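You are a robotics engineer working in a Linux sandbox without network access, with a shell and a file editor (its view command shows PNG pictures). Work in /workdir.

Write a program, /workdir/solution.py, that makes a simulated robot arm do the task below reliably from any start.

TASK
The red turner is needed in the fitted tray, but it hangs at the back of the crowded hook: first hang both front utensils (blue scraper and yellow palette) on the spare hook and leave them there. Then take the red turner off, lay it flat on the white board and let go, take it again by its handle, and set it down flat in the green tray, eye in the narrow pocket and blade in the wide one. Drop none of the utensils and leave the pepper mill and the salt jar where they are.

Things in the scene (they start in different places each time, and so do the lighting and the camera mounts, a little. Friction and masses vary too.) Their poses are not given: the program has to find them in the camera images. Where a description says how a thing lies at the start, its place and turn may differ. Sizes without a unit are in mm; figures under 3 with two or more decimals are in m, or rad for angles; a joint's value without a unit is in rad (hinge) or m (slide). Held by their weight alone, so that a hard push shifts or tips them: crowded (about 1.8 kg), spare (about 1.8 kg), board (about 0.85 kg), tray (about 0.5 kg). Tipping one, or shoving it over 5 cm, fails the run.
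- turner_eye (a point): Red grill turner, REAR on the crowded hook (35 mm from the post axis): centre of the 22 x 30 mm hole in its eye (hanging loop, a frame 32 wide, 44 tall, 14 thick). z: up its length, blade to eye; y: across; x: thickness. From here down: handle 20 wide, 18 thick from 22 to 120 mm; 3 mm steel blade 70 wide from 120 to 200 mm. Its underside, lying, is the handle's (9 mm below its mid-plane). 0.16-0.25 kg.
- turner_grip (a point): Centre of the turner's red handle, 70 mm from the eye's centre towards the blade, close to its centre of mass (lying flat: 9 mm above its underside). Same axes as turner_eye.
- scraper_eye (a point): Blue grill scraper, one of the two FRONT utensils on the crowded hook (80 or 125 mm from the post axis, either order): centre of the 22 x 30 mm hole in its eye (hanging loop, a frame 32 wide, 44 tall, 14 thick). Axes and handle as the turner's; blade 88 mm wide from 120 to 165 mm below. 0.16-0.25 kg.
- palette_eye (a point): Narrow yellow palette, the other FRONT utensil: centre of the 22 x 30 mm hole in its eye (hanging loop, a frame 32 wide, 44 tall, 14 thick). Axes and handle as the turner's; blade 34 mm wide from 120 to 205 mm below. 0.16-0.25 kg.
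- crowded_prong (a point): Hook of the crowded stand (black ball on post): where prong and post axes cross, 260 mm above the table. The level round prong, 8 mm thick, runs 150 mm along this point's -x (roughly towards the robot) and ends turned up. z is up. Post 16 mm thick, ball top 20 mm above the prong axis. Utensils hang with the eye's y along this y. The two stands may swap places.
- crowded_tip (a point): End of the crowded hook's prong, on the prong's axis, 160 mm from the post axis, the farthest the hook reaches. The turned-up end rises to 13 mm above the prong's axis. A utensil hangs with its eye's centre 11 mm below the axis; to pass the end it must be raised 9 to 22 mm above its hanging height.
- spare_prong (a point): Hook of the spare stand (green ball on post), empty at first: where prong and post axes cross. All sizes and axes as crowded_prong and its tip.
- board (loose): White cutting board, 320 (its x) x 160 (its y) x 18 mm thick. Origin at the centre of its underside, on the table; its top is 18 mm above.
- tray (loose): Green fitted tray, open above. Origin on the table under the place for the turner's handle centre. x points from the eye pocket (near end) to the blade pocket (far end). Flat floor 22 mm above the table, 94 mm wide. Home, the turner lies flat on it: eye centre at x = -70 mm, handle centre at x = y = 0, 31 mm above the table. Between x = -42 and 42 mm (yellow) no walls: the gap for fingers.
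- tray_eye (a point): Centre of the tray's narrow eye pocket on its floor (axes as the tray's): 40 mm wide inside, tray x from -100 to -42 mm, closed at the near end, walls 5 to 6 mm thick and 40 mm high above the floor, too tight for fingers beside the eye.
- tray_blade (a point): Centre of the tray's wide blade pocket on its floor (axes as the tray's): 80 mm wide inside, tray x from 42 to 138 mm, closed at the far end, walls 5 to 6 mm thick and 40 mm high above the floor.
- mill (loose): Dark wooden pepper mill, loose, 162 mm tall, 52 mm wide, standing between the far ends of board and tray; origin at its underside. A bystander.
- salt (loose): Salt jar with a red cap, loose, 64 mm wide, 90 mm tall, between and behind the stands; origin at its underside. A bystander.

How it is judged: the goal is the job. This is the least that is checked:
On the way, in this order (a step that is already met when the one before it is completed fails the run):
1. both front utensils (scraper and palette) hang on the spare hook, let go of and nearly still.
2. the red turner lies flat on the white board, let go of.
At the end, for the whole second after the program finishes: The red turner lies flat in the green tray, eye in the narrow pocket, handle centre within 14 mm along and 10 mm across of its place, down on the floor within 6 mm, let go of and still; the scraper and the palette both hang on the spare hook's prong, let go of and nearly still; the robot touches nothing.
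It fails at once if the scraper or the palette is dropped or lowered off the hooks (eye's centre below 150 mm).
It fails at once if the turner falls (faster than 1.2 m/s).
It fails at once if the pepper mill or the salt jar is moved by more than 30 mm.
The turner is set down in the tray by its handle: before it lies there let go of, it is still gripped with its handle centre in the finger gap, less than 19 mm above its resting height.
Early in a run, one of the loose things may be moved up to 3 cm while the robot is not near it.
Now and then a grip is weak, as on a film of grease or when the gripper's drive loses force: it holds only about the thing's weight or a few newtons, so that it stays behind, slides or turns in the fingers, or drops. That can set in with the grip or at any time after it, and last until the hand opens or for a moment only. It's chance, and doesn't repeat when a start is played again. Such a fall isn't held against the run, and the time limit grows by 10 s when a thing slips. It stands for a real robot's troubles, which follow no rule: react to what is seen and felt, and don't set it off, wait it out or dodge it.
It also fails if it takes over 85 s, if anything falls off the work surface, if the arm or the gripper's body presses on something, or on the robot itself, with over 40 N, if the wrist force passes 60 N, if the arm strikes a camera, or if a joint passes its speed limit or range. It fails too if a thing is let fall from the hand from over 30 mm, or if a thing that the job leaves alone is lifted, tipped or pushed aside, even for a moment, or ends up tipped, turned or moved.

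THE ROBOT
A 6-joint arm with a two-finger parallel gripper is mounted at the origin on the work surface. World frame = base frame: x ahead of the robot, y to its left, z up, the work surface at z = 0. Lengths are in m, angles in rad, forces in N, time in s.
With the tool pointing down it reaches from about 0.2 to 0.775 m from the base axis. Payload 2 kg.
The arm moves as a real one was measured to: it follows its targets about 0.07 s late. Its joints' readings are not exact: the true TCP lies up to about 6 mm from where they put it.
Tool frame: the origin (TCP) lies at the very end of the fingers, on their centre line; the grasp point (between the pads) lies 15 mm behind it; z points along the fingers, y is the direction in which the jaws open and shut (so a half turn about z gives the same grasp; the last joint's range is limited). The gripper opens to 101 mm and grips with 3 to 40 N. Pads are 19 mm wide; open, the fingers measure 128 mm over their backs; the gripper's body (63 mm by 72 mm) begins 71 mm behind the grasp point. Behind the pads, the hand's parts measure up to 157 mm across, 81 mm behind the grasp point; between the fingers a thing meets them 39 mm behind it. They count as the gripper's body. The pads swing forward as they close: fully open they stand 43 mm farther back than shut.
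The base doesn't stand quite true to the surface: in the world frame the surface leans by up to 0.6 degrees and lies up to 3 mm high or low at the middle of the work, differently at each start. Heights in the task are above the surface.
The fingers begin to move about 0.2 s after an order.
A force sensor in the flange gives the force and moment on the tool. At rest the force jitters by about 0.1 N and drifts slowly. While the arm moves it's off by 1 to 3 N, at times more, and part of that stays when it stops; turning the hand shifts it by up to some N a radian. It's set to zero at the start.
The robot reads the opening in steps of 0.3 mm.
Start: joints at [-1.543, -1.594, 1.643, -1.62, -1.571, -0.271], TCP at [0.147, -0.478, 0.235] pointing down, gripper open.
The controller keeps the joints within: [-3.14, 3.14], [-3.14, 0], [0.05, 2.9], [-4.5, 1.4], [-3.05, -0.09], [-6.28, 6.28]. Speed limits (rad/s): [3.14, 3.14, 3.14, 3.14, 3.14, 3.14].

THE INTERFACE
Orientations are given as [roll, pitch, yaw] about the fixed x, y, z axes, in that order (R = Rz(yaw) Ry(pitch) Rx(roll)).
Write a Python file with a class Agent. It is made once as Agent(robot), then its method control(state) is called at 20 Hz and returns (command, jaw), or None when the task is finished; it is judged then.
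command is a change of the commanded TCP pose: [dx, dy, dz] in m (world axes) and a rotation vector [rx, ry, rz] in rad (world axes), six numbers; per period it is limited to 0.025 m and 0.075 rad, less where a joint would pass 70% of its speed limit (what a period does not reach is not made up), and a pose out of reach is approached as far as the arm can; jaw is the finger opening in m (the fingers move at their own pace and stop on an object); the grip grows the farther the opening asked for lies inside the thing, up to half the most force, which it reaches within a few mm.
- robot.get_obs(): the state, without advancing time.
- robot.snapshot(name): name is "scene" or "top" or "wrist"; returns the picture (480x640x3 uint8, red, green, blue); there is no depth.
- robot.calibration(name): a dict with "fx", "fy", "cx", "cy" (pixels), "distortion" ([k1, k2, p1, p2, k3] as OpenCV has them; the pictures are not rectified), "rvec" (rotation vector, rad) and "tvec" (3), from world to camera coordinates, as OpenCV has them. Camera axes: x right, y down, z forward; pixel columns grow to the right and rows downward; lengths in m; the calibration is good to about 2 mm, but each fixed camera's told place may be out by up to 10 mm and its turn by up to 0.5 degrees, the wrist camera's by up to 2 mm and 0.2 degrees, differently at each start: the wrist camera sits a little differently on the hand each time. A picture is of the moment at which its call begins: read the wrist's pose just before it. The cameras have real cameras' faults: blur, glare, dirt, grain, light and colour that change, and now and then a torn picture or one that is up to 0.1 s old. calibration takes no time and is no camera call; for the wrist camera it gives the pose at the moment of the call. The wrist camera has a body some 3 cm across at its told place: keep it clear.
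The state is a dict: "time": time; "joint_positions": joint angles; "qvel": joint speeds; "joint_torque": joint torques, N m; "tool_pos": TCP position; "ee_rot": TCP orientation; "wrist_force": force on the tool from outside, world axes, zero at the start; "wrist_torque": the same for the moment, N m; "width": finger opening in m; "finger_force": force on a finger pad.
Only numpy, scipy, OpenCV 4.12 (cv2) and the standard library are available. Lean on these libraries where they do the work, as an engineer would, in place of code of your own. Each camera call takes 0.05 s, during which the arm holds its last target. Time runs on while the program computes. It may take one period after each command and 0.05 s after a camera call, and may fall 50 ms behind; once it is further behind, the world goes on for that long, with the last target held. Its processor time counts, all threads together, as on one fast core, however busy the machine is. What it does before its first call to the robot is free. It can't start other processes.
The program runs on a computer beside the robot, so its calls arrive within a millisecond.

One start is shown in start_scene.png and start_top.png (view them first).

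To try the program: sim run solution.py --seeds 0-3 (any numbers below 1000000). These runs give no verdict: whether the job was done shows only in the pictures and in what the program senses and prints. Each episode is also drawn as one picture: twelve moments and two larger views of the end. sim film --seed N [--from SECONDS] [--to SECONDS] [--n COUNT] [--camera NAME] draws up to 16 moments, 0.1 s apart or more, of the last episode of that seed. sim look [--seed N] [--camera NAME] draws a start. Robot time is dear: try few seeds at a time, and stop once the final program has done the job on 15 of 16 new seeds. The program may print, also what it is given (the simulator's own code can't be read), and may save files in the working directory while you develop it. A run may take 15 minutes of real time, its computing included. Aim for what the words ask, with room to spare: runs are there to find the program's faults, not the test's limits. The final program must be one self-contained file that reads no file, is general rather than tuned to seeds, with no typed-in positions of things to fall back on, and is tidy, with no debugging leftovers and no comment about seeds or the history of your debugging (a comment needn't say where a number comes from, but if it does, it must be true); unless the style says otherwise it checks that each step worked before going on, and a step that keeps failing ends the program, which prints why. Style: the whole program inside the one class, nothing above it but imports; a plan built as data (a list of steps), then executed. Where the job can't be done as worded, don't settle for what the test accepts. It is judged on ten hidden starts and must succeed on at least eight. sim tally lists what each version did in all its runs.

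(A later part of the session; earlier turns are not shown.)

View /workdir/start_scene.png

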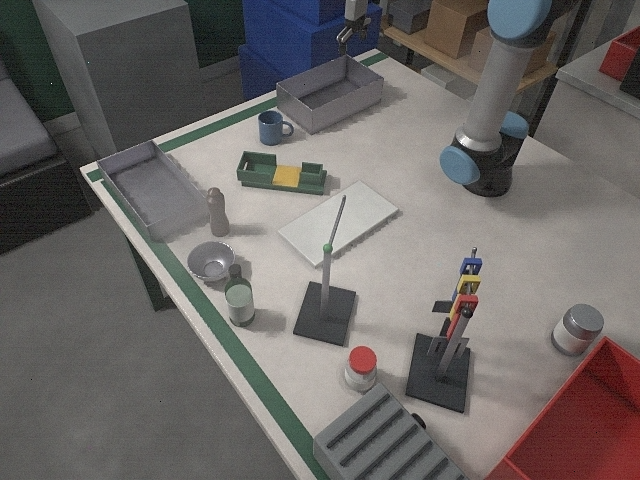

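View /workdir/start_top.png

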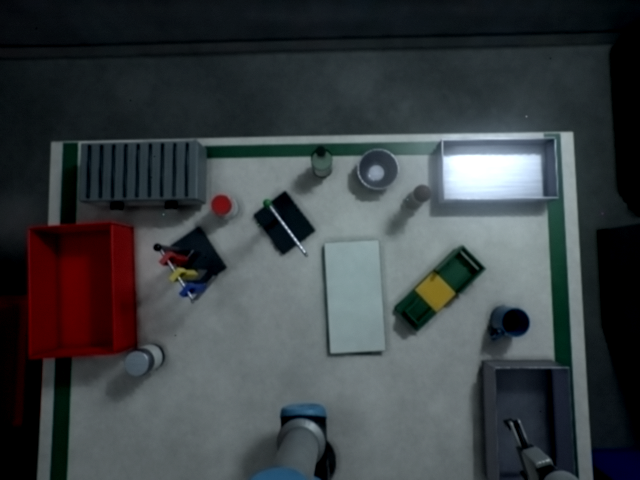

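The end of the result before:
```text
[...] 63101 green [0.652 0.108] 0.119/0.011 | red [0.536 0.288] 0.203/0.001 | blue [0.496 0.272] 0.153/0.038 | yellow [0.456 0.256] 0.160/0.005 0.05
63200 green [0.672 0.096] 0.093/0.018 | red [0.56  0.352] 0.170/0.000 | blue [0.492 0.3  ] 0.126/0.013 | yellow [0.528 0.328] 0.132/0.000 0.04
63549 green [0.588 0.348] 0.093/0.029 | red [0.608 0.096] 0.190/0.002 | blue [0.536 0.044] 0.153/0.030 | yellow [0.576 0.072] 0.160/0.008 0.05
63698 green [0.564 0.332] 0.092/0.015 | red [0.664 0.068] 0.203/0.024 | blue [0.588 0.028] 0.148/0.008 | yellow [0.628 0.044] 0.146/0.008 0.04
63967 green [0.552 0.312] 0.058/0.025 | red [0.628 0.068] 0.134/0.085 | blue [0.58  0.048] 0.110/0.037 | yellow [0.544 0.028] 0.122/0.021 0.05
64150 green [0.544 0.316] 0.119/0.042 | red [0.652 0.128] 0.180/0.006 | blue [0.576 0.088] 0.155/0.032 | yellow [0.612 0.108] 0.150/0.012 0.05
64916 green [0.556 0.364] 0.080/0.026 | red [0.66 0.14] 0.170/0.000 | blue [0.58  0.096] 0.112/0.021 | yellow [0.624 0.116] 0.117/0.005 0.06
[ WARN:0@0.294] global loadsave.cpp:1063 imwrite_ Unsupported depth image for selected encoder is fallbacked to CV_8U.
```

```bash
cd /workdir; cat > dev/explore.py <<'E'
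import numpy as np, cv2, pickle, glob, time
from scipy.spatial.transform import Rotation as Rot
cv2.setNumThreads(1)
E
sed -n '/^def view/,/^for f in/p' dev/coarse.py | head -n -1 >> dev/explore.py
cat >> dev/explore.py <<'E'
def tool(yaw,tilt=0):
    return Rot.from_euler('z',yaw)*Rot.from_euler('y',np.pi-tilt)
class Agent:
    def __init__(s,r):
        s.r=r; s.g=s.run(); s.jaw=.1; s.log=[]; s.tr=[]
    def control(s,st):
        s.st=st
        if hasattr(s,'p'): s.tr.append((st,s.p.copy()))
        try: return next(s.g),s.jaw
        except StopIteration:
            pickle.dump((s.log,s.tr),open('/workdir/d/ex_%s.pkl'%s.k,'wb')); return None
    def go(s,p,yaw,tilt=0,v=.35):
        p=np.array(p,float); p0=s.p.copy(); y0,t0=s.yaw,s.tilt
        c=lambda p:np.array([np.hypot(*p[:2]),np.arctan2(p[1],p[0]),p[2]])
        a,b=c(p0),c(p)
        T=max(np.linalg.norm(p-p0)/v*1.57,abs(yaw-y0)/1.4*1.57,abs(tilt-t0)/1.4*1.57,.5)
        n=int(np.ceil(T/.05))
        for i in range(1,n+1):
            u=.5-.5*np.cos(np.pi*i/n); q=a+(b-a)*u
            q=np.array([q[0]*np.cos(q[1]),q[0]*np.sin(q[1]),q[2]])
            s.yaw=y0+(yaw-y0)*u; s.tilt=t0+(tilt-t0)*u
            R=tool(s.yaw,s.tilt); cmd=np.r_[q-s.p,(R*s.R.inv()).as_rotvec()]; s.p=q; s.R=R
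            yield cmd
        for i in range(5): yield np.zeros(6)
    def snap(s,tag):
        st=s.r.get_obs(); c=s.r.calibration('wrist'); im=s.r.snapshot('wrist')
        s.log.append((tag,im,c,st)); print(tag,round(st['time'],2),(st['tool_pos']-s.p).round(4),st['joint_positions'].round(2),st['wrist_force'].round(2),st['width'])
    def run(s):
        r=s.r
        V=[view([r.snapshot(n) for _ in range(3)],r.calibration(n)) for n in ('top','scene')]
        s.k='%05d'%int(abs(V[0]['t'][1])*1e5)
        def find(col,z,sz):
            D=[cv2.dilate(spot(hues(plan(v,z))[col],sz),np.ones((7,7))) for v in V]
            m=cv2.GaussianBlur(np.sqrt(D[0]*D[1]),(0,0),2)
            return G[np.unravel_index(m.argmax(),m.shape)]
        F={c:find(c,.268,.007) for c in ('green','red','blue','yellow')}
        tray=find('yellow',.022,.03)
        s.p=s.st['tool_pos'].copy(); s.R=Rot.from_euler('xyz',s.st['ee_rot']); s.yaw=s.st['ee_rot'][2]+np.pi; s.tilt=0
        d=F['red']-(F['blue']+F['yellow'])/2; yaw=np.arctan2(d[1],d[0])
        yield from s.go(s.p+[0,0,.13],s.yaw)
        for name,c,yw in (('cr',F['red'],yaw),('sp',F['green'],np.arctan2(*F['green'][::-1]))):
            x=np.array([np.cos(yw),np.sin(yw)]);y=np.array([-x[1],x[0]])
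            for a,b,z in ((-.12,-.08,.32),(-.12,.08,.32),(-.09,0,.30)):
                yield from s.go(np.r_[c+a*x+b*y,z],yw); s.snap(name)
            s.jaw=.032
        s.jaw=.1
        yield from s.go([.42,-.05,.33],0); s.snap('board')
        yield from s.go([.42,-.1,.2],0); s.snap('board')
        yw=np.arctan2(*tray[::-1])
        yield from s.go(np.r_[tray*.9,.2],yw); s.snap('tray')
        s.jaw=.02
        yield from s.go(np.r_[tray*.9,.11],yw); s.snap('tray')
        s.jaw=0
        for i in range(12): yield np.zeros(6)
        s.snap('shut')
E
sim run dev/explore.py --seeds 6-7; ls d pics
```

```text
seed 6: ran (16.22 s, 0.07 s of it while the program computed)
  peaks (forces smoothed over 0.04 s; joint_speed as a share of its limit): {'wrist_N': 1.81, 'joint_speed': 0.45}
  printed:
    cr 4.22 [ 0.  0. -0.] [-0.31 -1.43  1.26 -1.39 -1.57  2.2 ] [ 3.19 -5.54  0.19] 0.099847
    cr 5.28 [-0.  0.  0.] [-0.1  -1.65  1.48 -1.4  -1.57  2.41] [ 3.12 -5.79 -0.05] 0.099847
    cr 6.08 [ 0. -0. -0.] [-0.17 -1.5   1.38 -1.45 -1.57  2.34] [ 2.87 -4.47 -0.01] 0.099847
    sp 7.17 [-0.  0. -0.] [ 0.16 -1.41  1.23 -1.39 -1.57  2.76] [ 2.43 -6.33  0.58] 0.0319
    sp 8.22 [-0.  0.  0.] [ 0.44 -1.41  1.23 -1.39 -1.57  3.04] [ 2.73 -6.29  0.13] 0.0319
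    sp 9.03 [ 0. -0. -0.] [ 0.31 -1.36  1.22 -1.43 -1.57  2.91] [ 2.57 -5.42  0.58] 0.0319
    board 10.97 [ 0. -0. -0.] [-0.44 -1.76  1.55 -1.36 -1.57  2.7 ] [ 1.26 -8.09  0.2 ] 0.099847
    board 11.93 [ 0. -0. -0.] [-0.55 -1.76  1.88 -1.69 -1.57  2.59] [ 1.7  -8.07  0.86] 0.099847
    tray 13.43 [-0. -0. -0.] [-0.81 -1.3   1.39 -1.67 -1.57  2.92] [ -0.48 -10.08   0.26] 0.099847
    tray 14.22 [ 0.      0.     -0.0001] [-0.81 -1.25  1.57 -1.89 -1.57  2.92] [-0.92 -9.8   0.23] 0.031581
    shut 14.88 [ 0. -0. -0.] [-0.81 -1.25  1.57 -1.89 -1.57  2.92] [-0.81 -9.78  0.56] -0.0
seed 7: ran (16.27 s, 0.07 s of it while the program computed)
  peaks (forces smoothed over 0.04 s; joint_speed as a share of its limit): {'wrist_N': 1.79, 'joint_speed': 0.48}
  printed:
    cr 4.72 [-0.  0.  0.] [ 0.08 -1.62  1.45 -1.4  -1.57  2.84] [-0.51 -4.04  0.31] 0.099847
    cr 5.77 [-0.  0.  0.] [ 0.41 -1.57  1.4  -1.4  -1.57  3.17] [-1.23 -4.72  0.31] 0.099847
    cr 6.57 [ 0. -0. -0.] [ 0.25 -1.54  1.43 -1.45 -1.57  3.01] [-1.63 -3.91  0.79] 0.099847
    sp 8.07 [ 0. -0. -0.] [-0.23 -1.47  1.29 -1.4  -1.57  2.75] [-1.66 -4.25 -0.09] 0.0319
    sp 9.12 [-0.      0.0001 -0.    ] [ 0.06 -1.47  1.29 -1.4  -1.57  3.04] [-1.58 -4.49 -0.13] 0.0319
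    sp 9.92 [ 0.     -0.0001 -0.    ] [-0.07 -1.41  1.28 -1.44 -1.57  2.9 ] [-2.19 -4.55  0.23] 0.0319
    board 11.17 [-0. -0.  0.] [-0.44 -1.76  1.55 -1.36 -1.57  2.7 ] [-1.59 -3.96 -0.11] 0.099847
    board 12.12 [-0. -0. -0.] [-0.55 -1.76  1.88 -1.69 -1.57  2.59] [-1.98 -4.81  0.13] 0.099847
    tray 13.47 [-0. -0. -0.] [-0.8  -1.39  1.51 -1.69 -1.57  2.91] [-3.87 -4.43  0.3 ] 0.099847
    tray 14.27 [-0.  0. -0.] [-0.8  -1.34  1.69 -1.92 -1.57  2.91] [-4.51 -4.96 -0.06] 0.031581
    shut 14.92 [-0.  0. -0.] [-0.8  -1.34  1.69 -1.92 -1.57  2.91] [-4.27 -5.13  0.28] -0.0
seed 6 drawn, picture: /workdir/pics/film_16_6.png
seed 7 drawn, picture: /workdir/pics/film_16_7.png
2 run
d:
a.png
b.png
ex_63101.pkl
ex_63549.pkl
p_60519.png
p_61214.png
p_62494.png
p_62773.png
p_62922.png
p_63101.png
p_63200.png
p_63549.png
p_63698.png
p_63967.png
p_64150.png
p_64916.png
start_60519.pkl
start_61214.pkl
start_62494.pkl
start_62773.pkl
start_62922.pkl
start_63101.pkl
start_63200.pkl
start_63549.pkl
start_63698.pkl
start_63967.pkl
start_64150.pkl
start_64916.pkl

pics:
film_16_6.png
film_16_7.png
look_1.png
look_2.png
look_3.png
look_4.png
look_5.png
look_6.png
look_7.png
look_8.png
```

```bash
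cd /workdir; python3 - <<'E'
import pickle,glob,numpy as np,cv2
for k,o in (('63101','a'),('63549','b')):
    L,_=pickle.load(open(f'd/ex_{k}.pkl','rb'))
    ims=[l[1] for l in L]+[L[0][1]*0]
    cv2.imwrite(f'd/{o}.png',np.vstack([np.hstack(ims[i:i+3]) for i in (0,3,6,9)])[...,::-1])
E
```

View /workdir/d/a.png

View /workdir/d/b.png

View /workdir/pics/film_16_6.png

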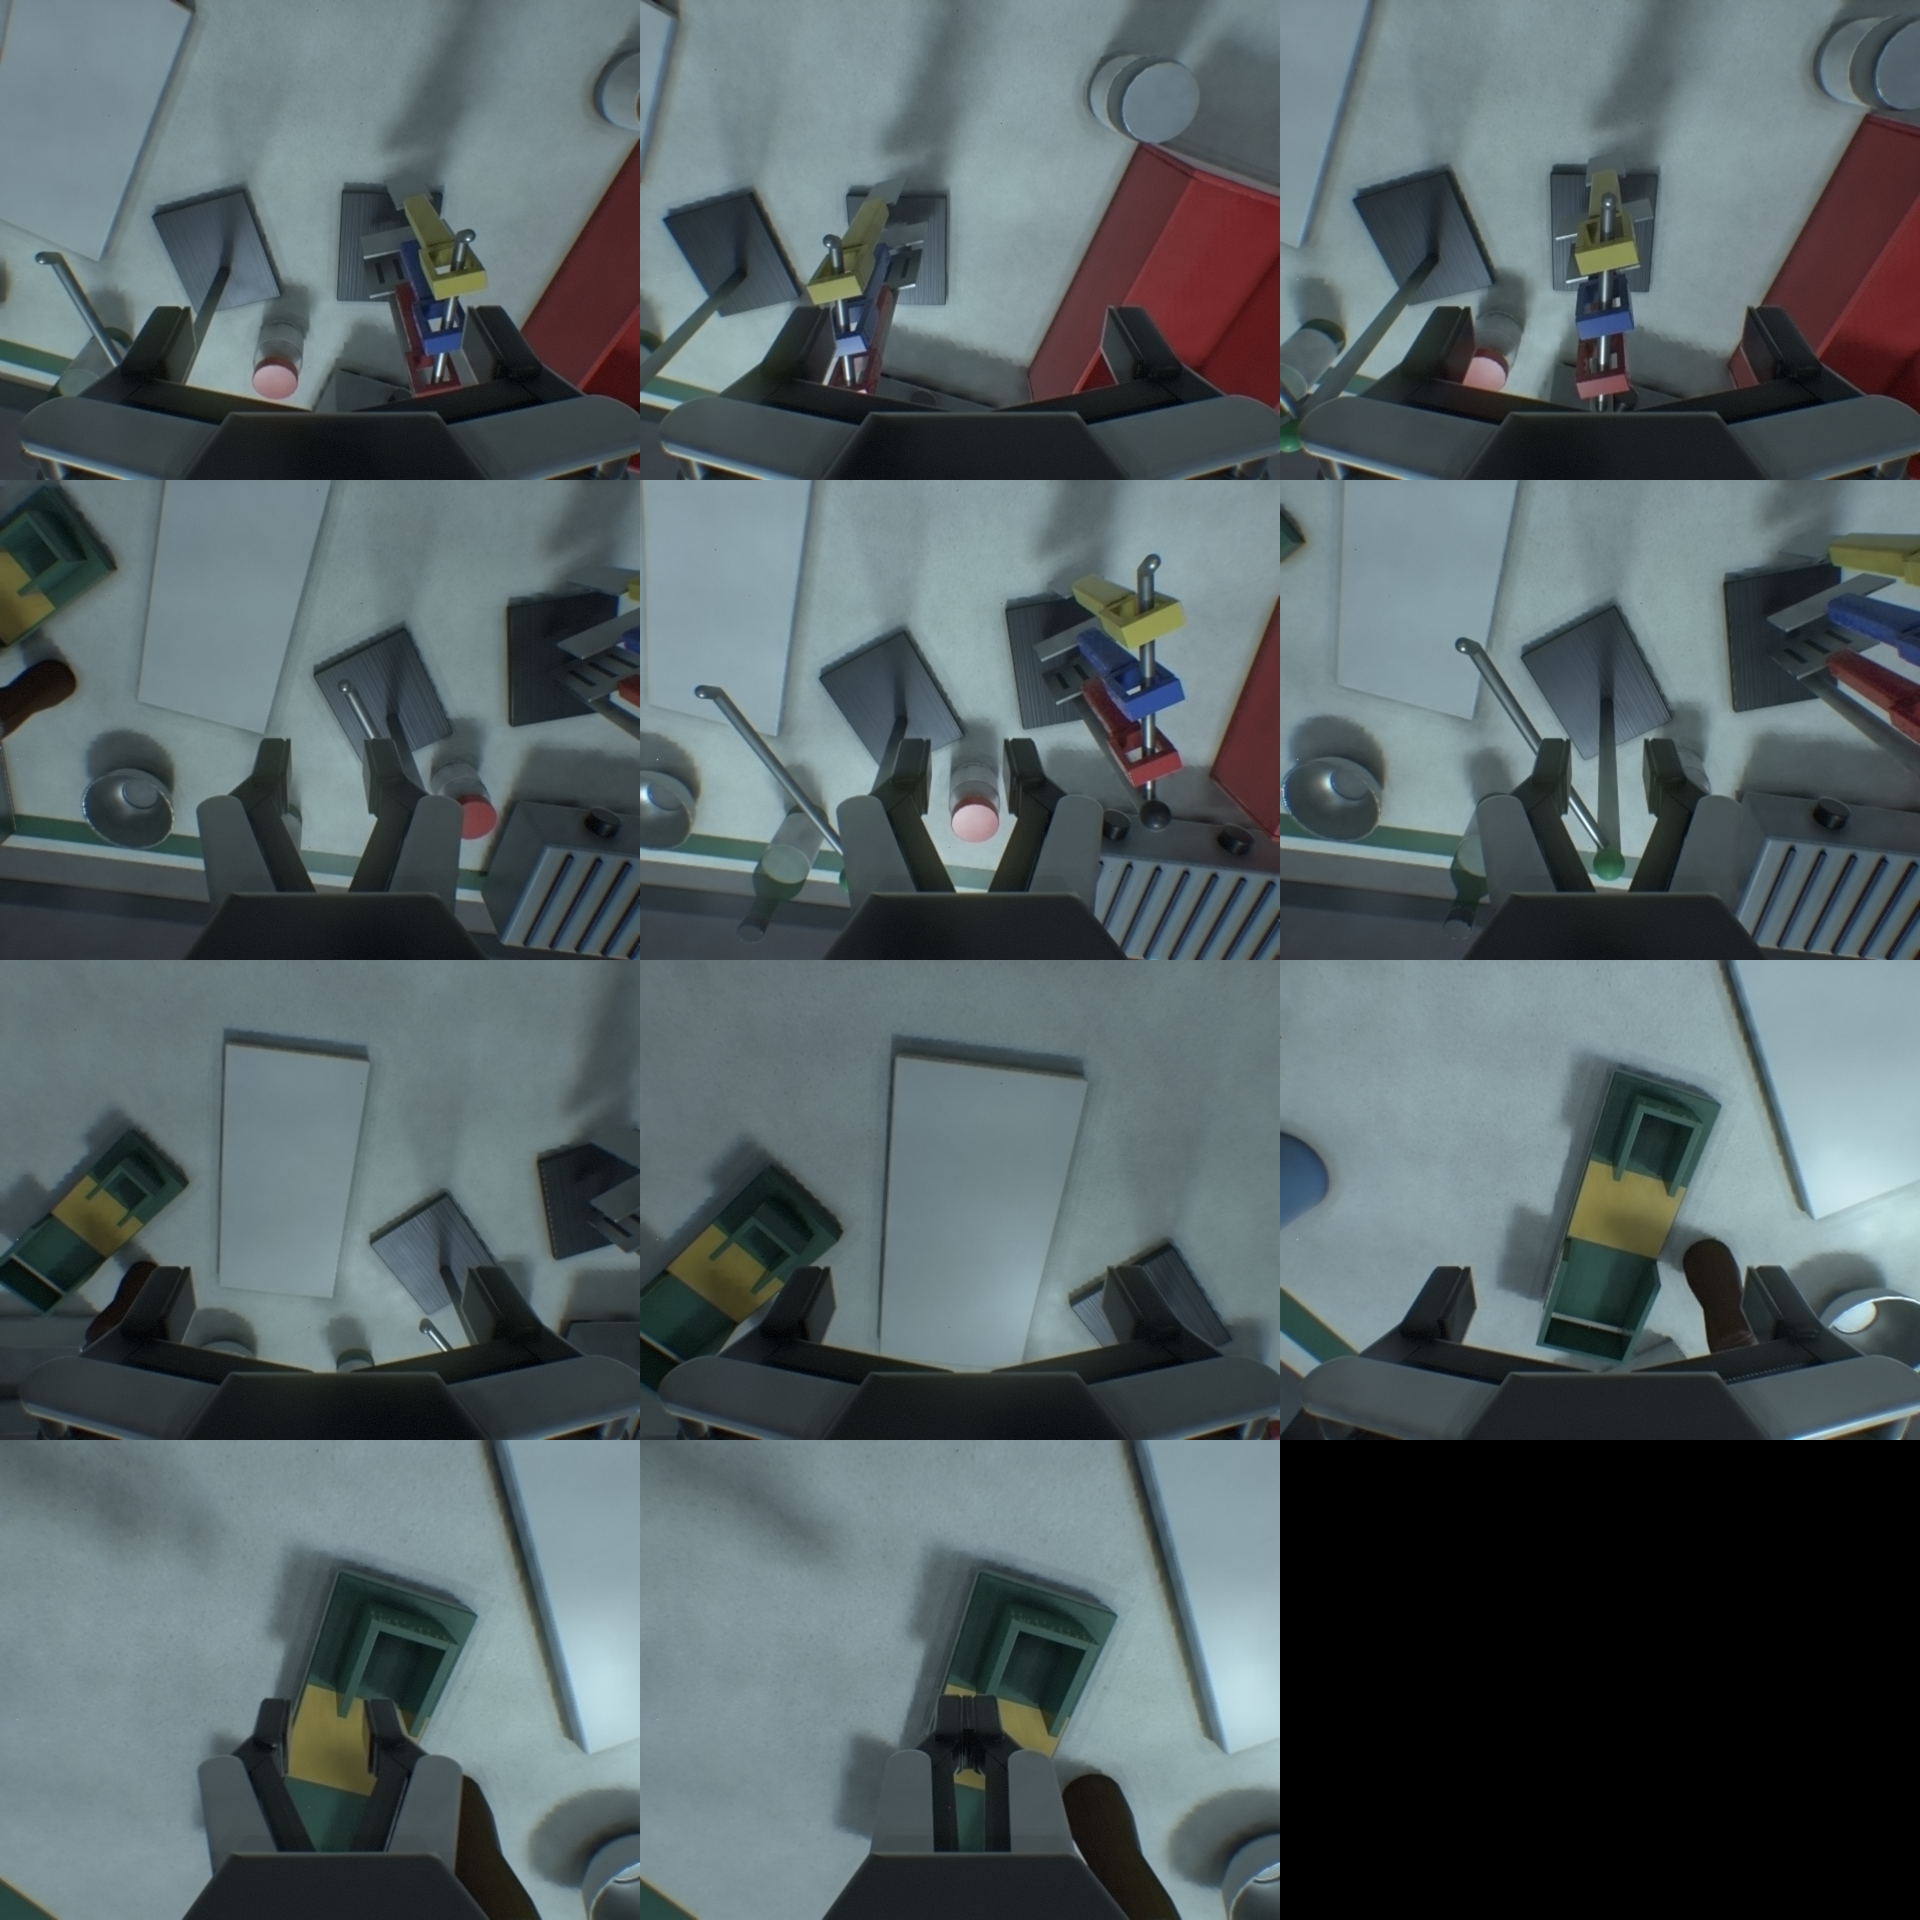

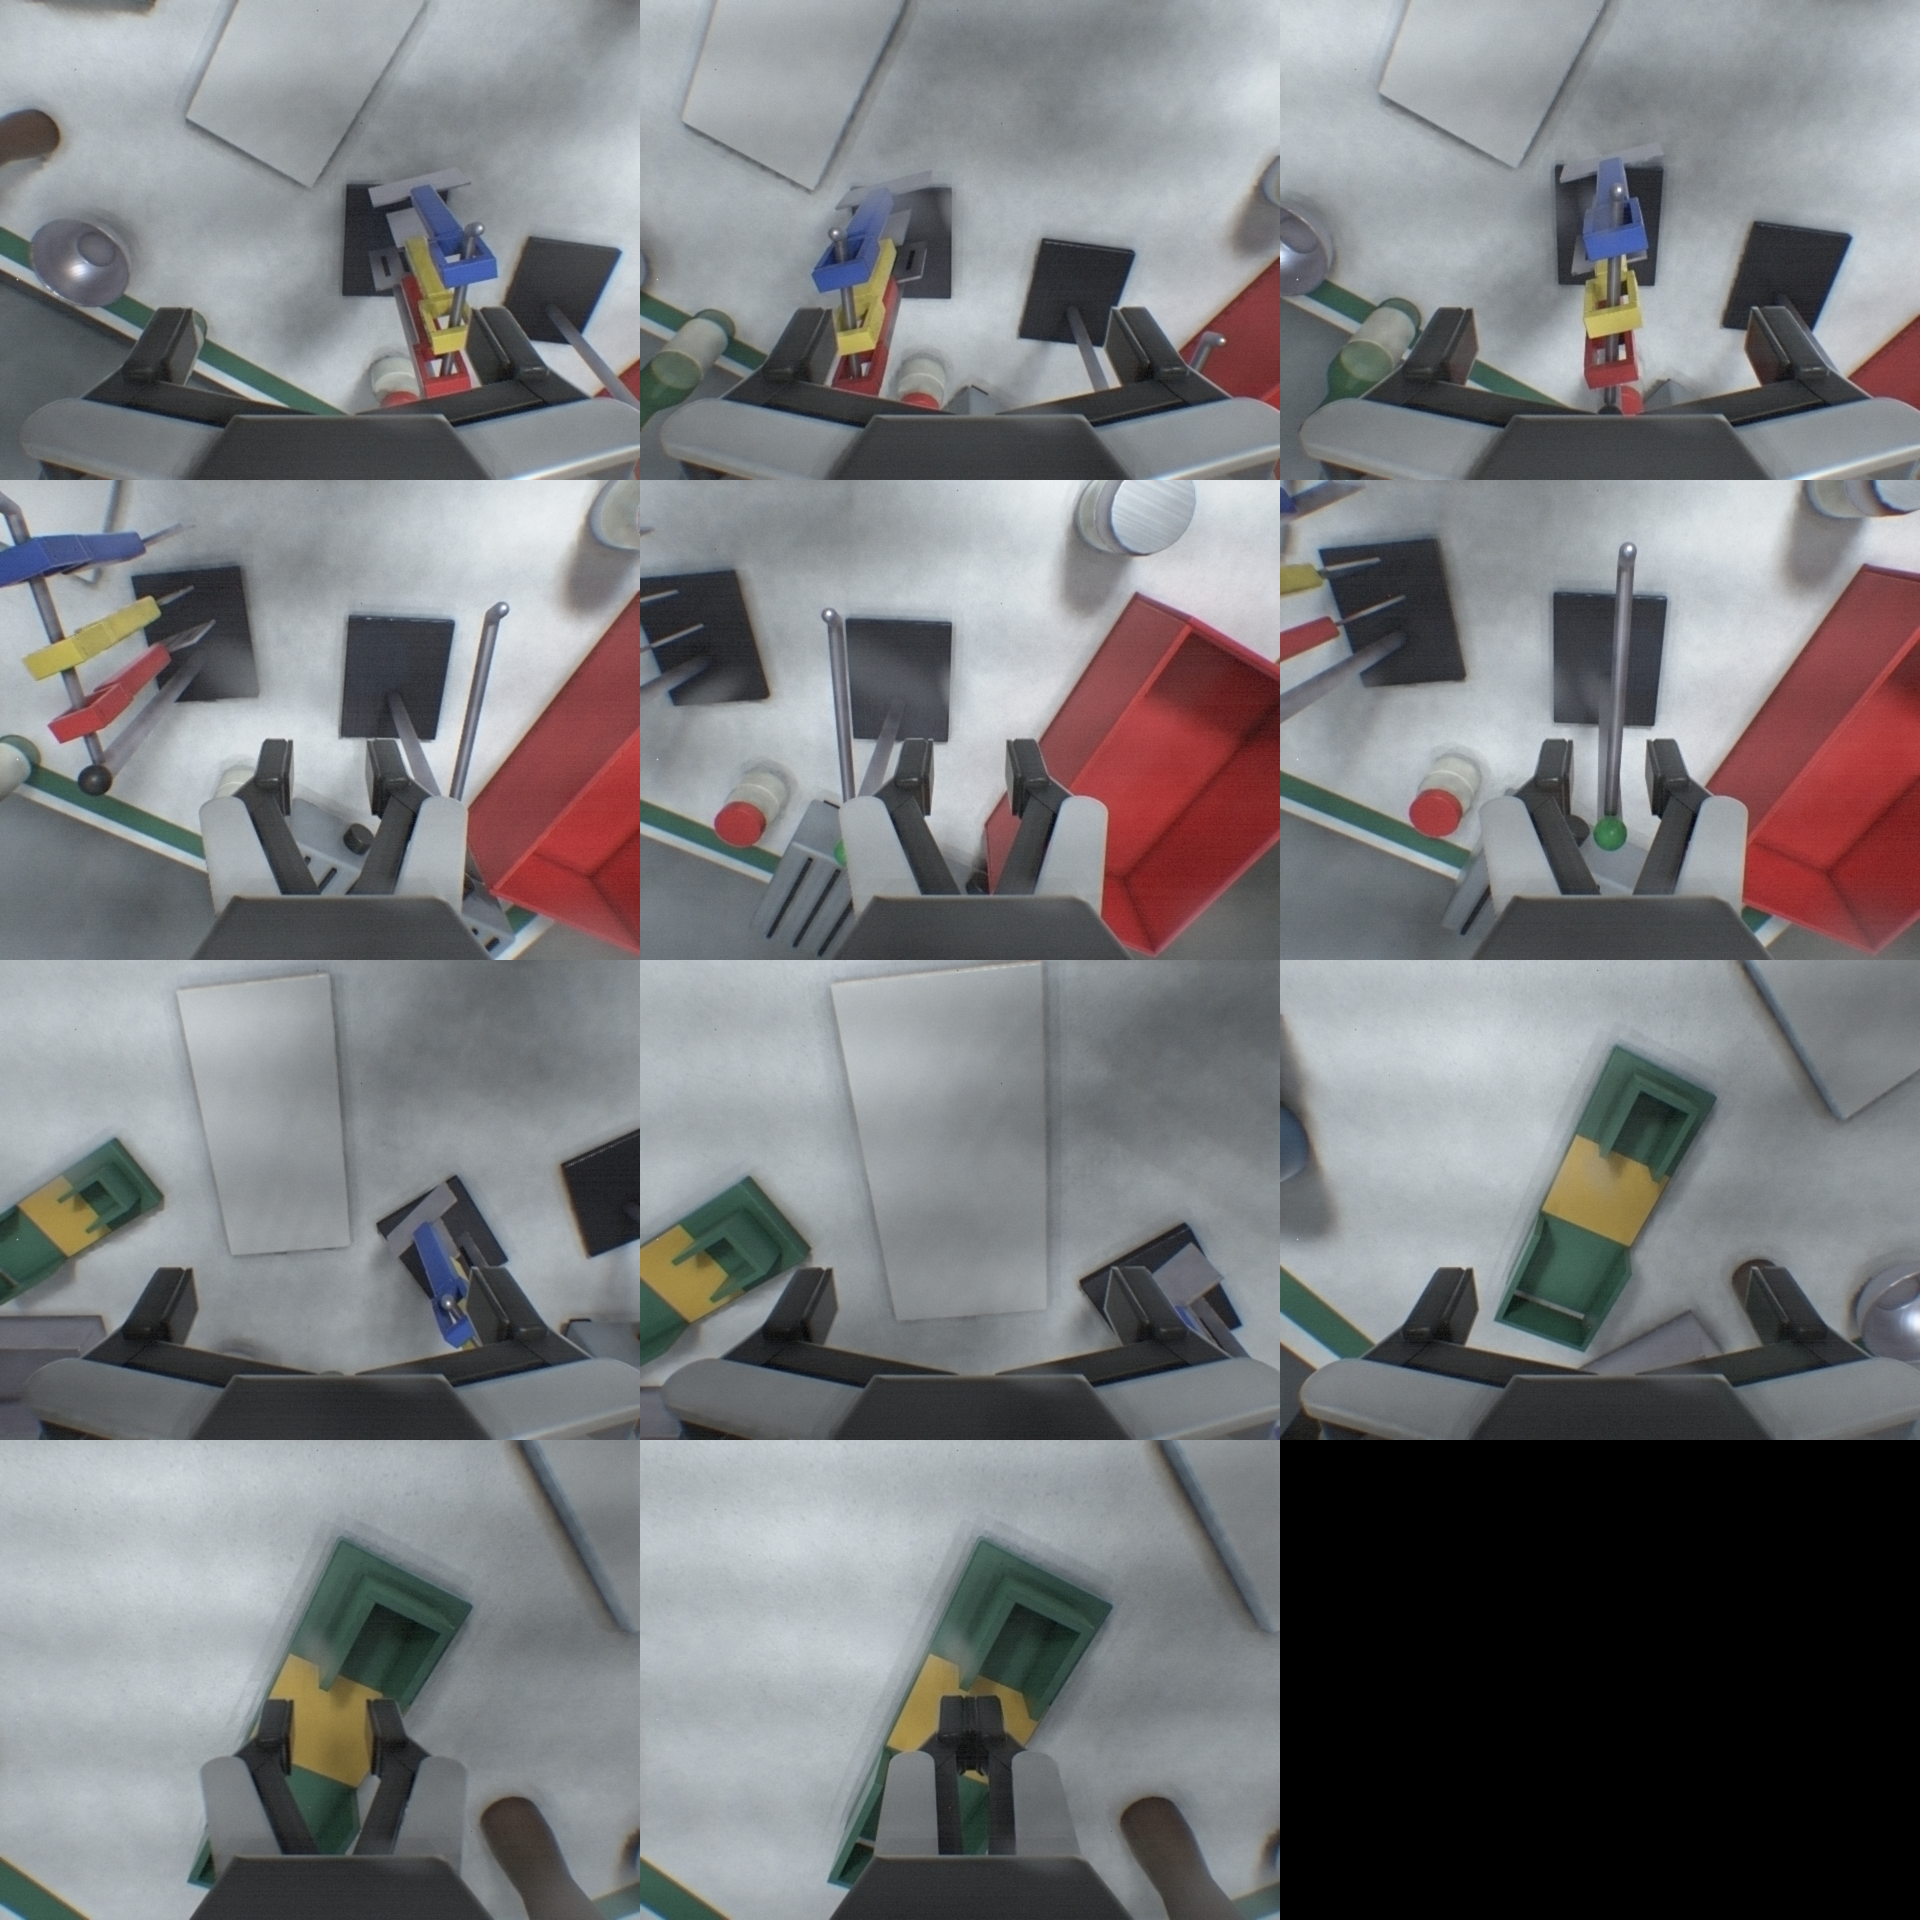

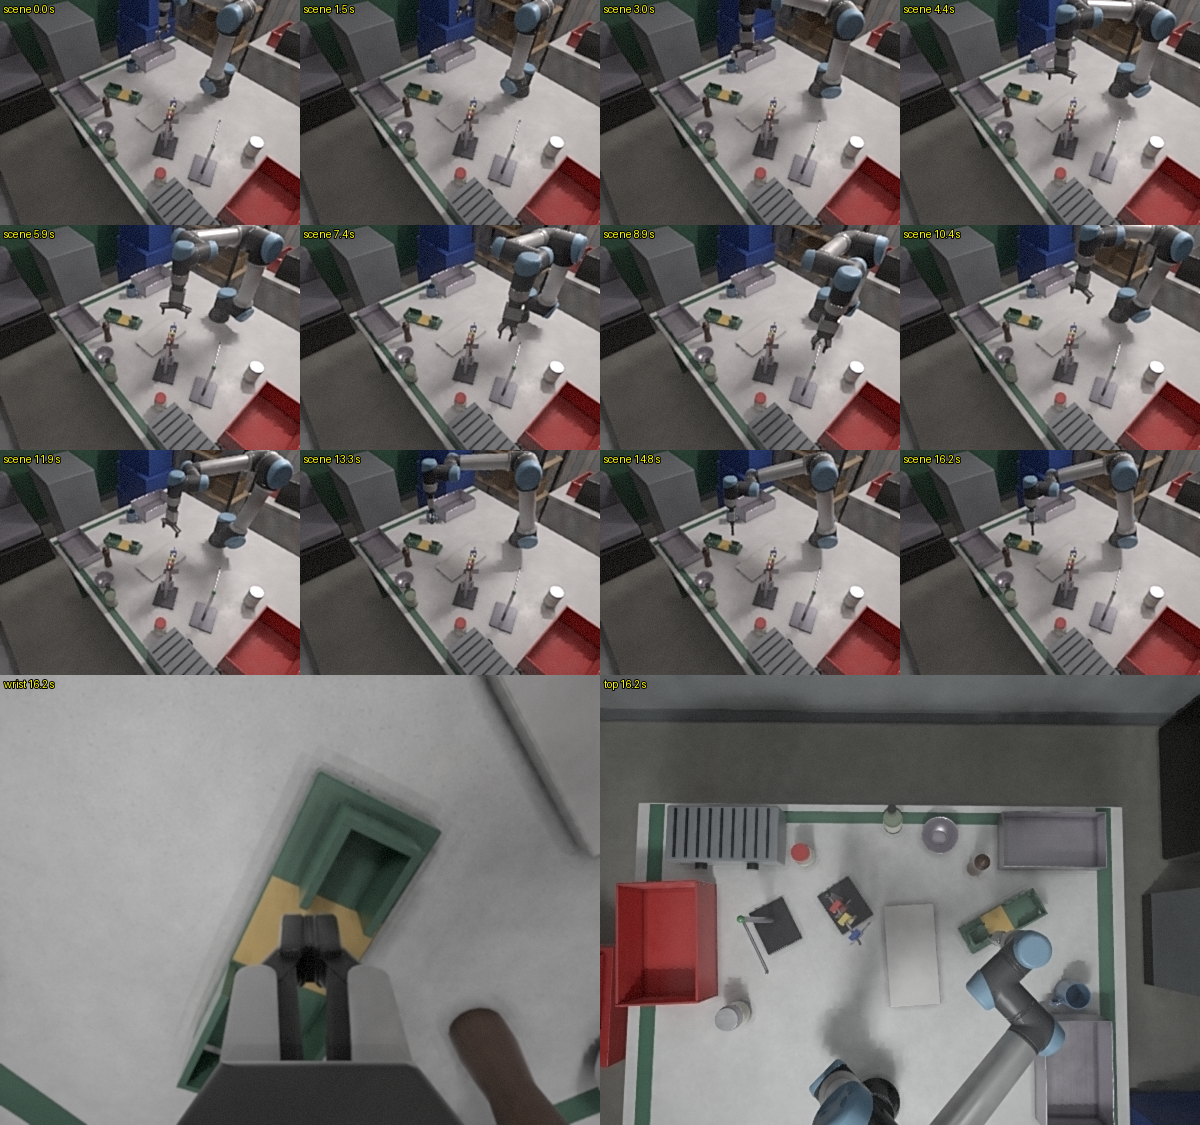

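```bash
cd /workdir; python3 - <<'E'
import pickle,numpy as np,cv2,sys
src=open('dev/explore.py').read(); exec(src)
L,tr=pickle.load(open('d/ex_63549.pkl','rb'))
# jaw timing and force noise
for st,p in tr[::1]:
    if 5.7<st['time']<8.3: print(round(st['time'],2),round(st['width'],4),st['wrist_force'].round(1),np.linalg.norm(st['tool_pos']-p).round(4))
out=[]
for k in ('63549','63101'):
  L,tr=pickle.load(open(f'd/ex_{k}.pkl','rb'))
  out.append(cv2.resize(L[8][1][70:410,190:460],None,fx=3,fy=3,interpolation=cv2.INTER_CUBIC))
cv2.imwrite('d/a.png',np.hstack(out)[...,::-1])
E
```

View /workdir/d/a.png

```text
5.72 0.0998 [ 3.1 -4.7  0.8] 0.013
5.78 0.0998 [ 2.6 -6.3 -0.1] 0.009
5.83 0.0998 [ 3.4 -6.6 -0.2] 0.0041
5.88 0.0998 [ 4.3 -5.6 -0.3] 0.0009
5.92 0.0998 [ 3.2 -5.1  0.2] 0.0004
5.97 0.0998 [ 2.9 -4.6 -0.1] 0.0003
6.03 0.0998 [ 2.9 -4.8 -0.2] 0.0002
6.08 0.0998 [ 2.9 -4.5 -0. ] 0.0001
6.17 0.0998 [ 3.1 -5.3 -0.2] 0.0014
6.22 0.0998 [ 2.7 -6.2  0.1] 0.0048
6.28 0.0998 [ 2.5 -6.9  0.7] 0.0087
6.33 0.0998 [ 2.8 -6.5 -0.5] 0.0122
6.38 0.097 [ 2.1 -6.5 -0.1] 0.0154
6.42 0.0931 [ 3.2 -5.3  0.5] 0.0179
6.47 0.0884 [ 2.5 -5.9 -0.6] 0.0198
6.53 0.0829 [ 2.1 -6.7 -0.8] 0.0209
6.58 0.0766 [ 3.6 -6.6 -0.3] 0.0212
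6.62 0.0692 [ 2.  -7.4 -0.6] 0.0207
6.67 0.0616 [ 3.1 -6.1 -0.2] 0.0194
6.72 0.0533 [ 3.7 -3.4  0.6] 0.0173
6.78 0.0447 [ 3.1 -4.9  0.8] 0.0145
6.83 0.038 [ 3.2 -5.4  0.6] 0.0112
6.88 0.0325 [ 2.9 -5.1  0.8] 0.0073
6.92 0.0319 [ 2.9 -4.6  0.8] 0.0032
6.97 0.0319 [ 2.8 -5.   0.5] 0.0004
7.03 0.0319 [ 2.5 -5.8  0.3] 0.0002
7.08 0.0319 [ 2.4 -6.   0.2] 0.0002
7.12 0.0319 [ 2.6 -6.1  0.4] 0.0001
7.17 0.0319 [ 2.4 -6.3  0.6] 0.0
7.28 0.0319 [ 2.9 -6.8  0.4] 0.0015
7.33 0.0319 [ 3.2 -7.   0.8] 0.0051
7.38 0.0319 [ 3.8 -7.7  0.2] 0.0091
7.42 0.0319 [ 4.3 -6.2  0.7] 0.0128
7.47 0.0319 [ 4.6 -7.8 -0.2] 0.0159
7.53 0.0319 [ 3.6 -7.7 -0.7] 0.0182
7.58 0.0319 [ 3.  -7.8 -0.1] 0.0198
7.62 0.0319 [ 4.5 -6.3 -0.3] 0.0204
7.67 0.0319 [ 4.1 -5.3 -0.3] 0.0202
7.72 0.0319 [ 3.2 -5.8  1. ] 0.0191
7.78 0.0319 [ 3.  -5.4  0.2] 0.0171
7.83 0.0319 [ 2.4 -4.6  0. ] 0.0144
7.88 0.0319 [ 2.3 -4.6  1.1] 0.0111
7.92 0.0319 [ 2.7 -5.3  0.6] 0.0073
7.97 0.0319 [ 1.6 -4.8  0.4] 0.0032
8.03 0.0319 [ 2.3 -5.5  0. ] 0.0004
8.07 0.0319 [ 2.6 -6.2  0.2] 0.0002
8.12 0.0319 [ 2.7 -6.4  0.2] 0.0002
8.18 0.0319 [ 2.7 -6.4  0.2] 0.0001
8.22 0.0319 [ 2.7 -6.3  0.1] 0.0
```

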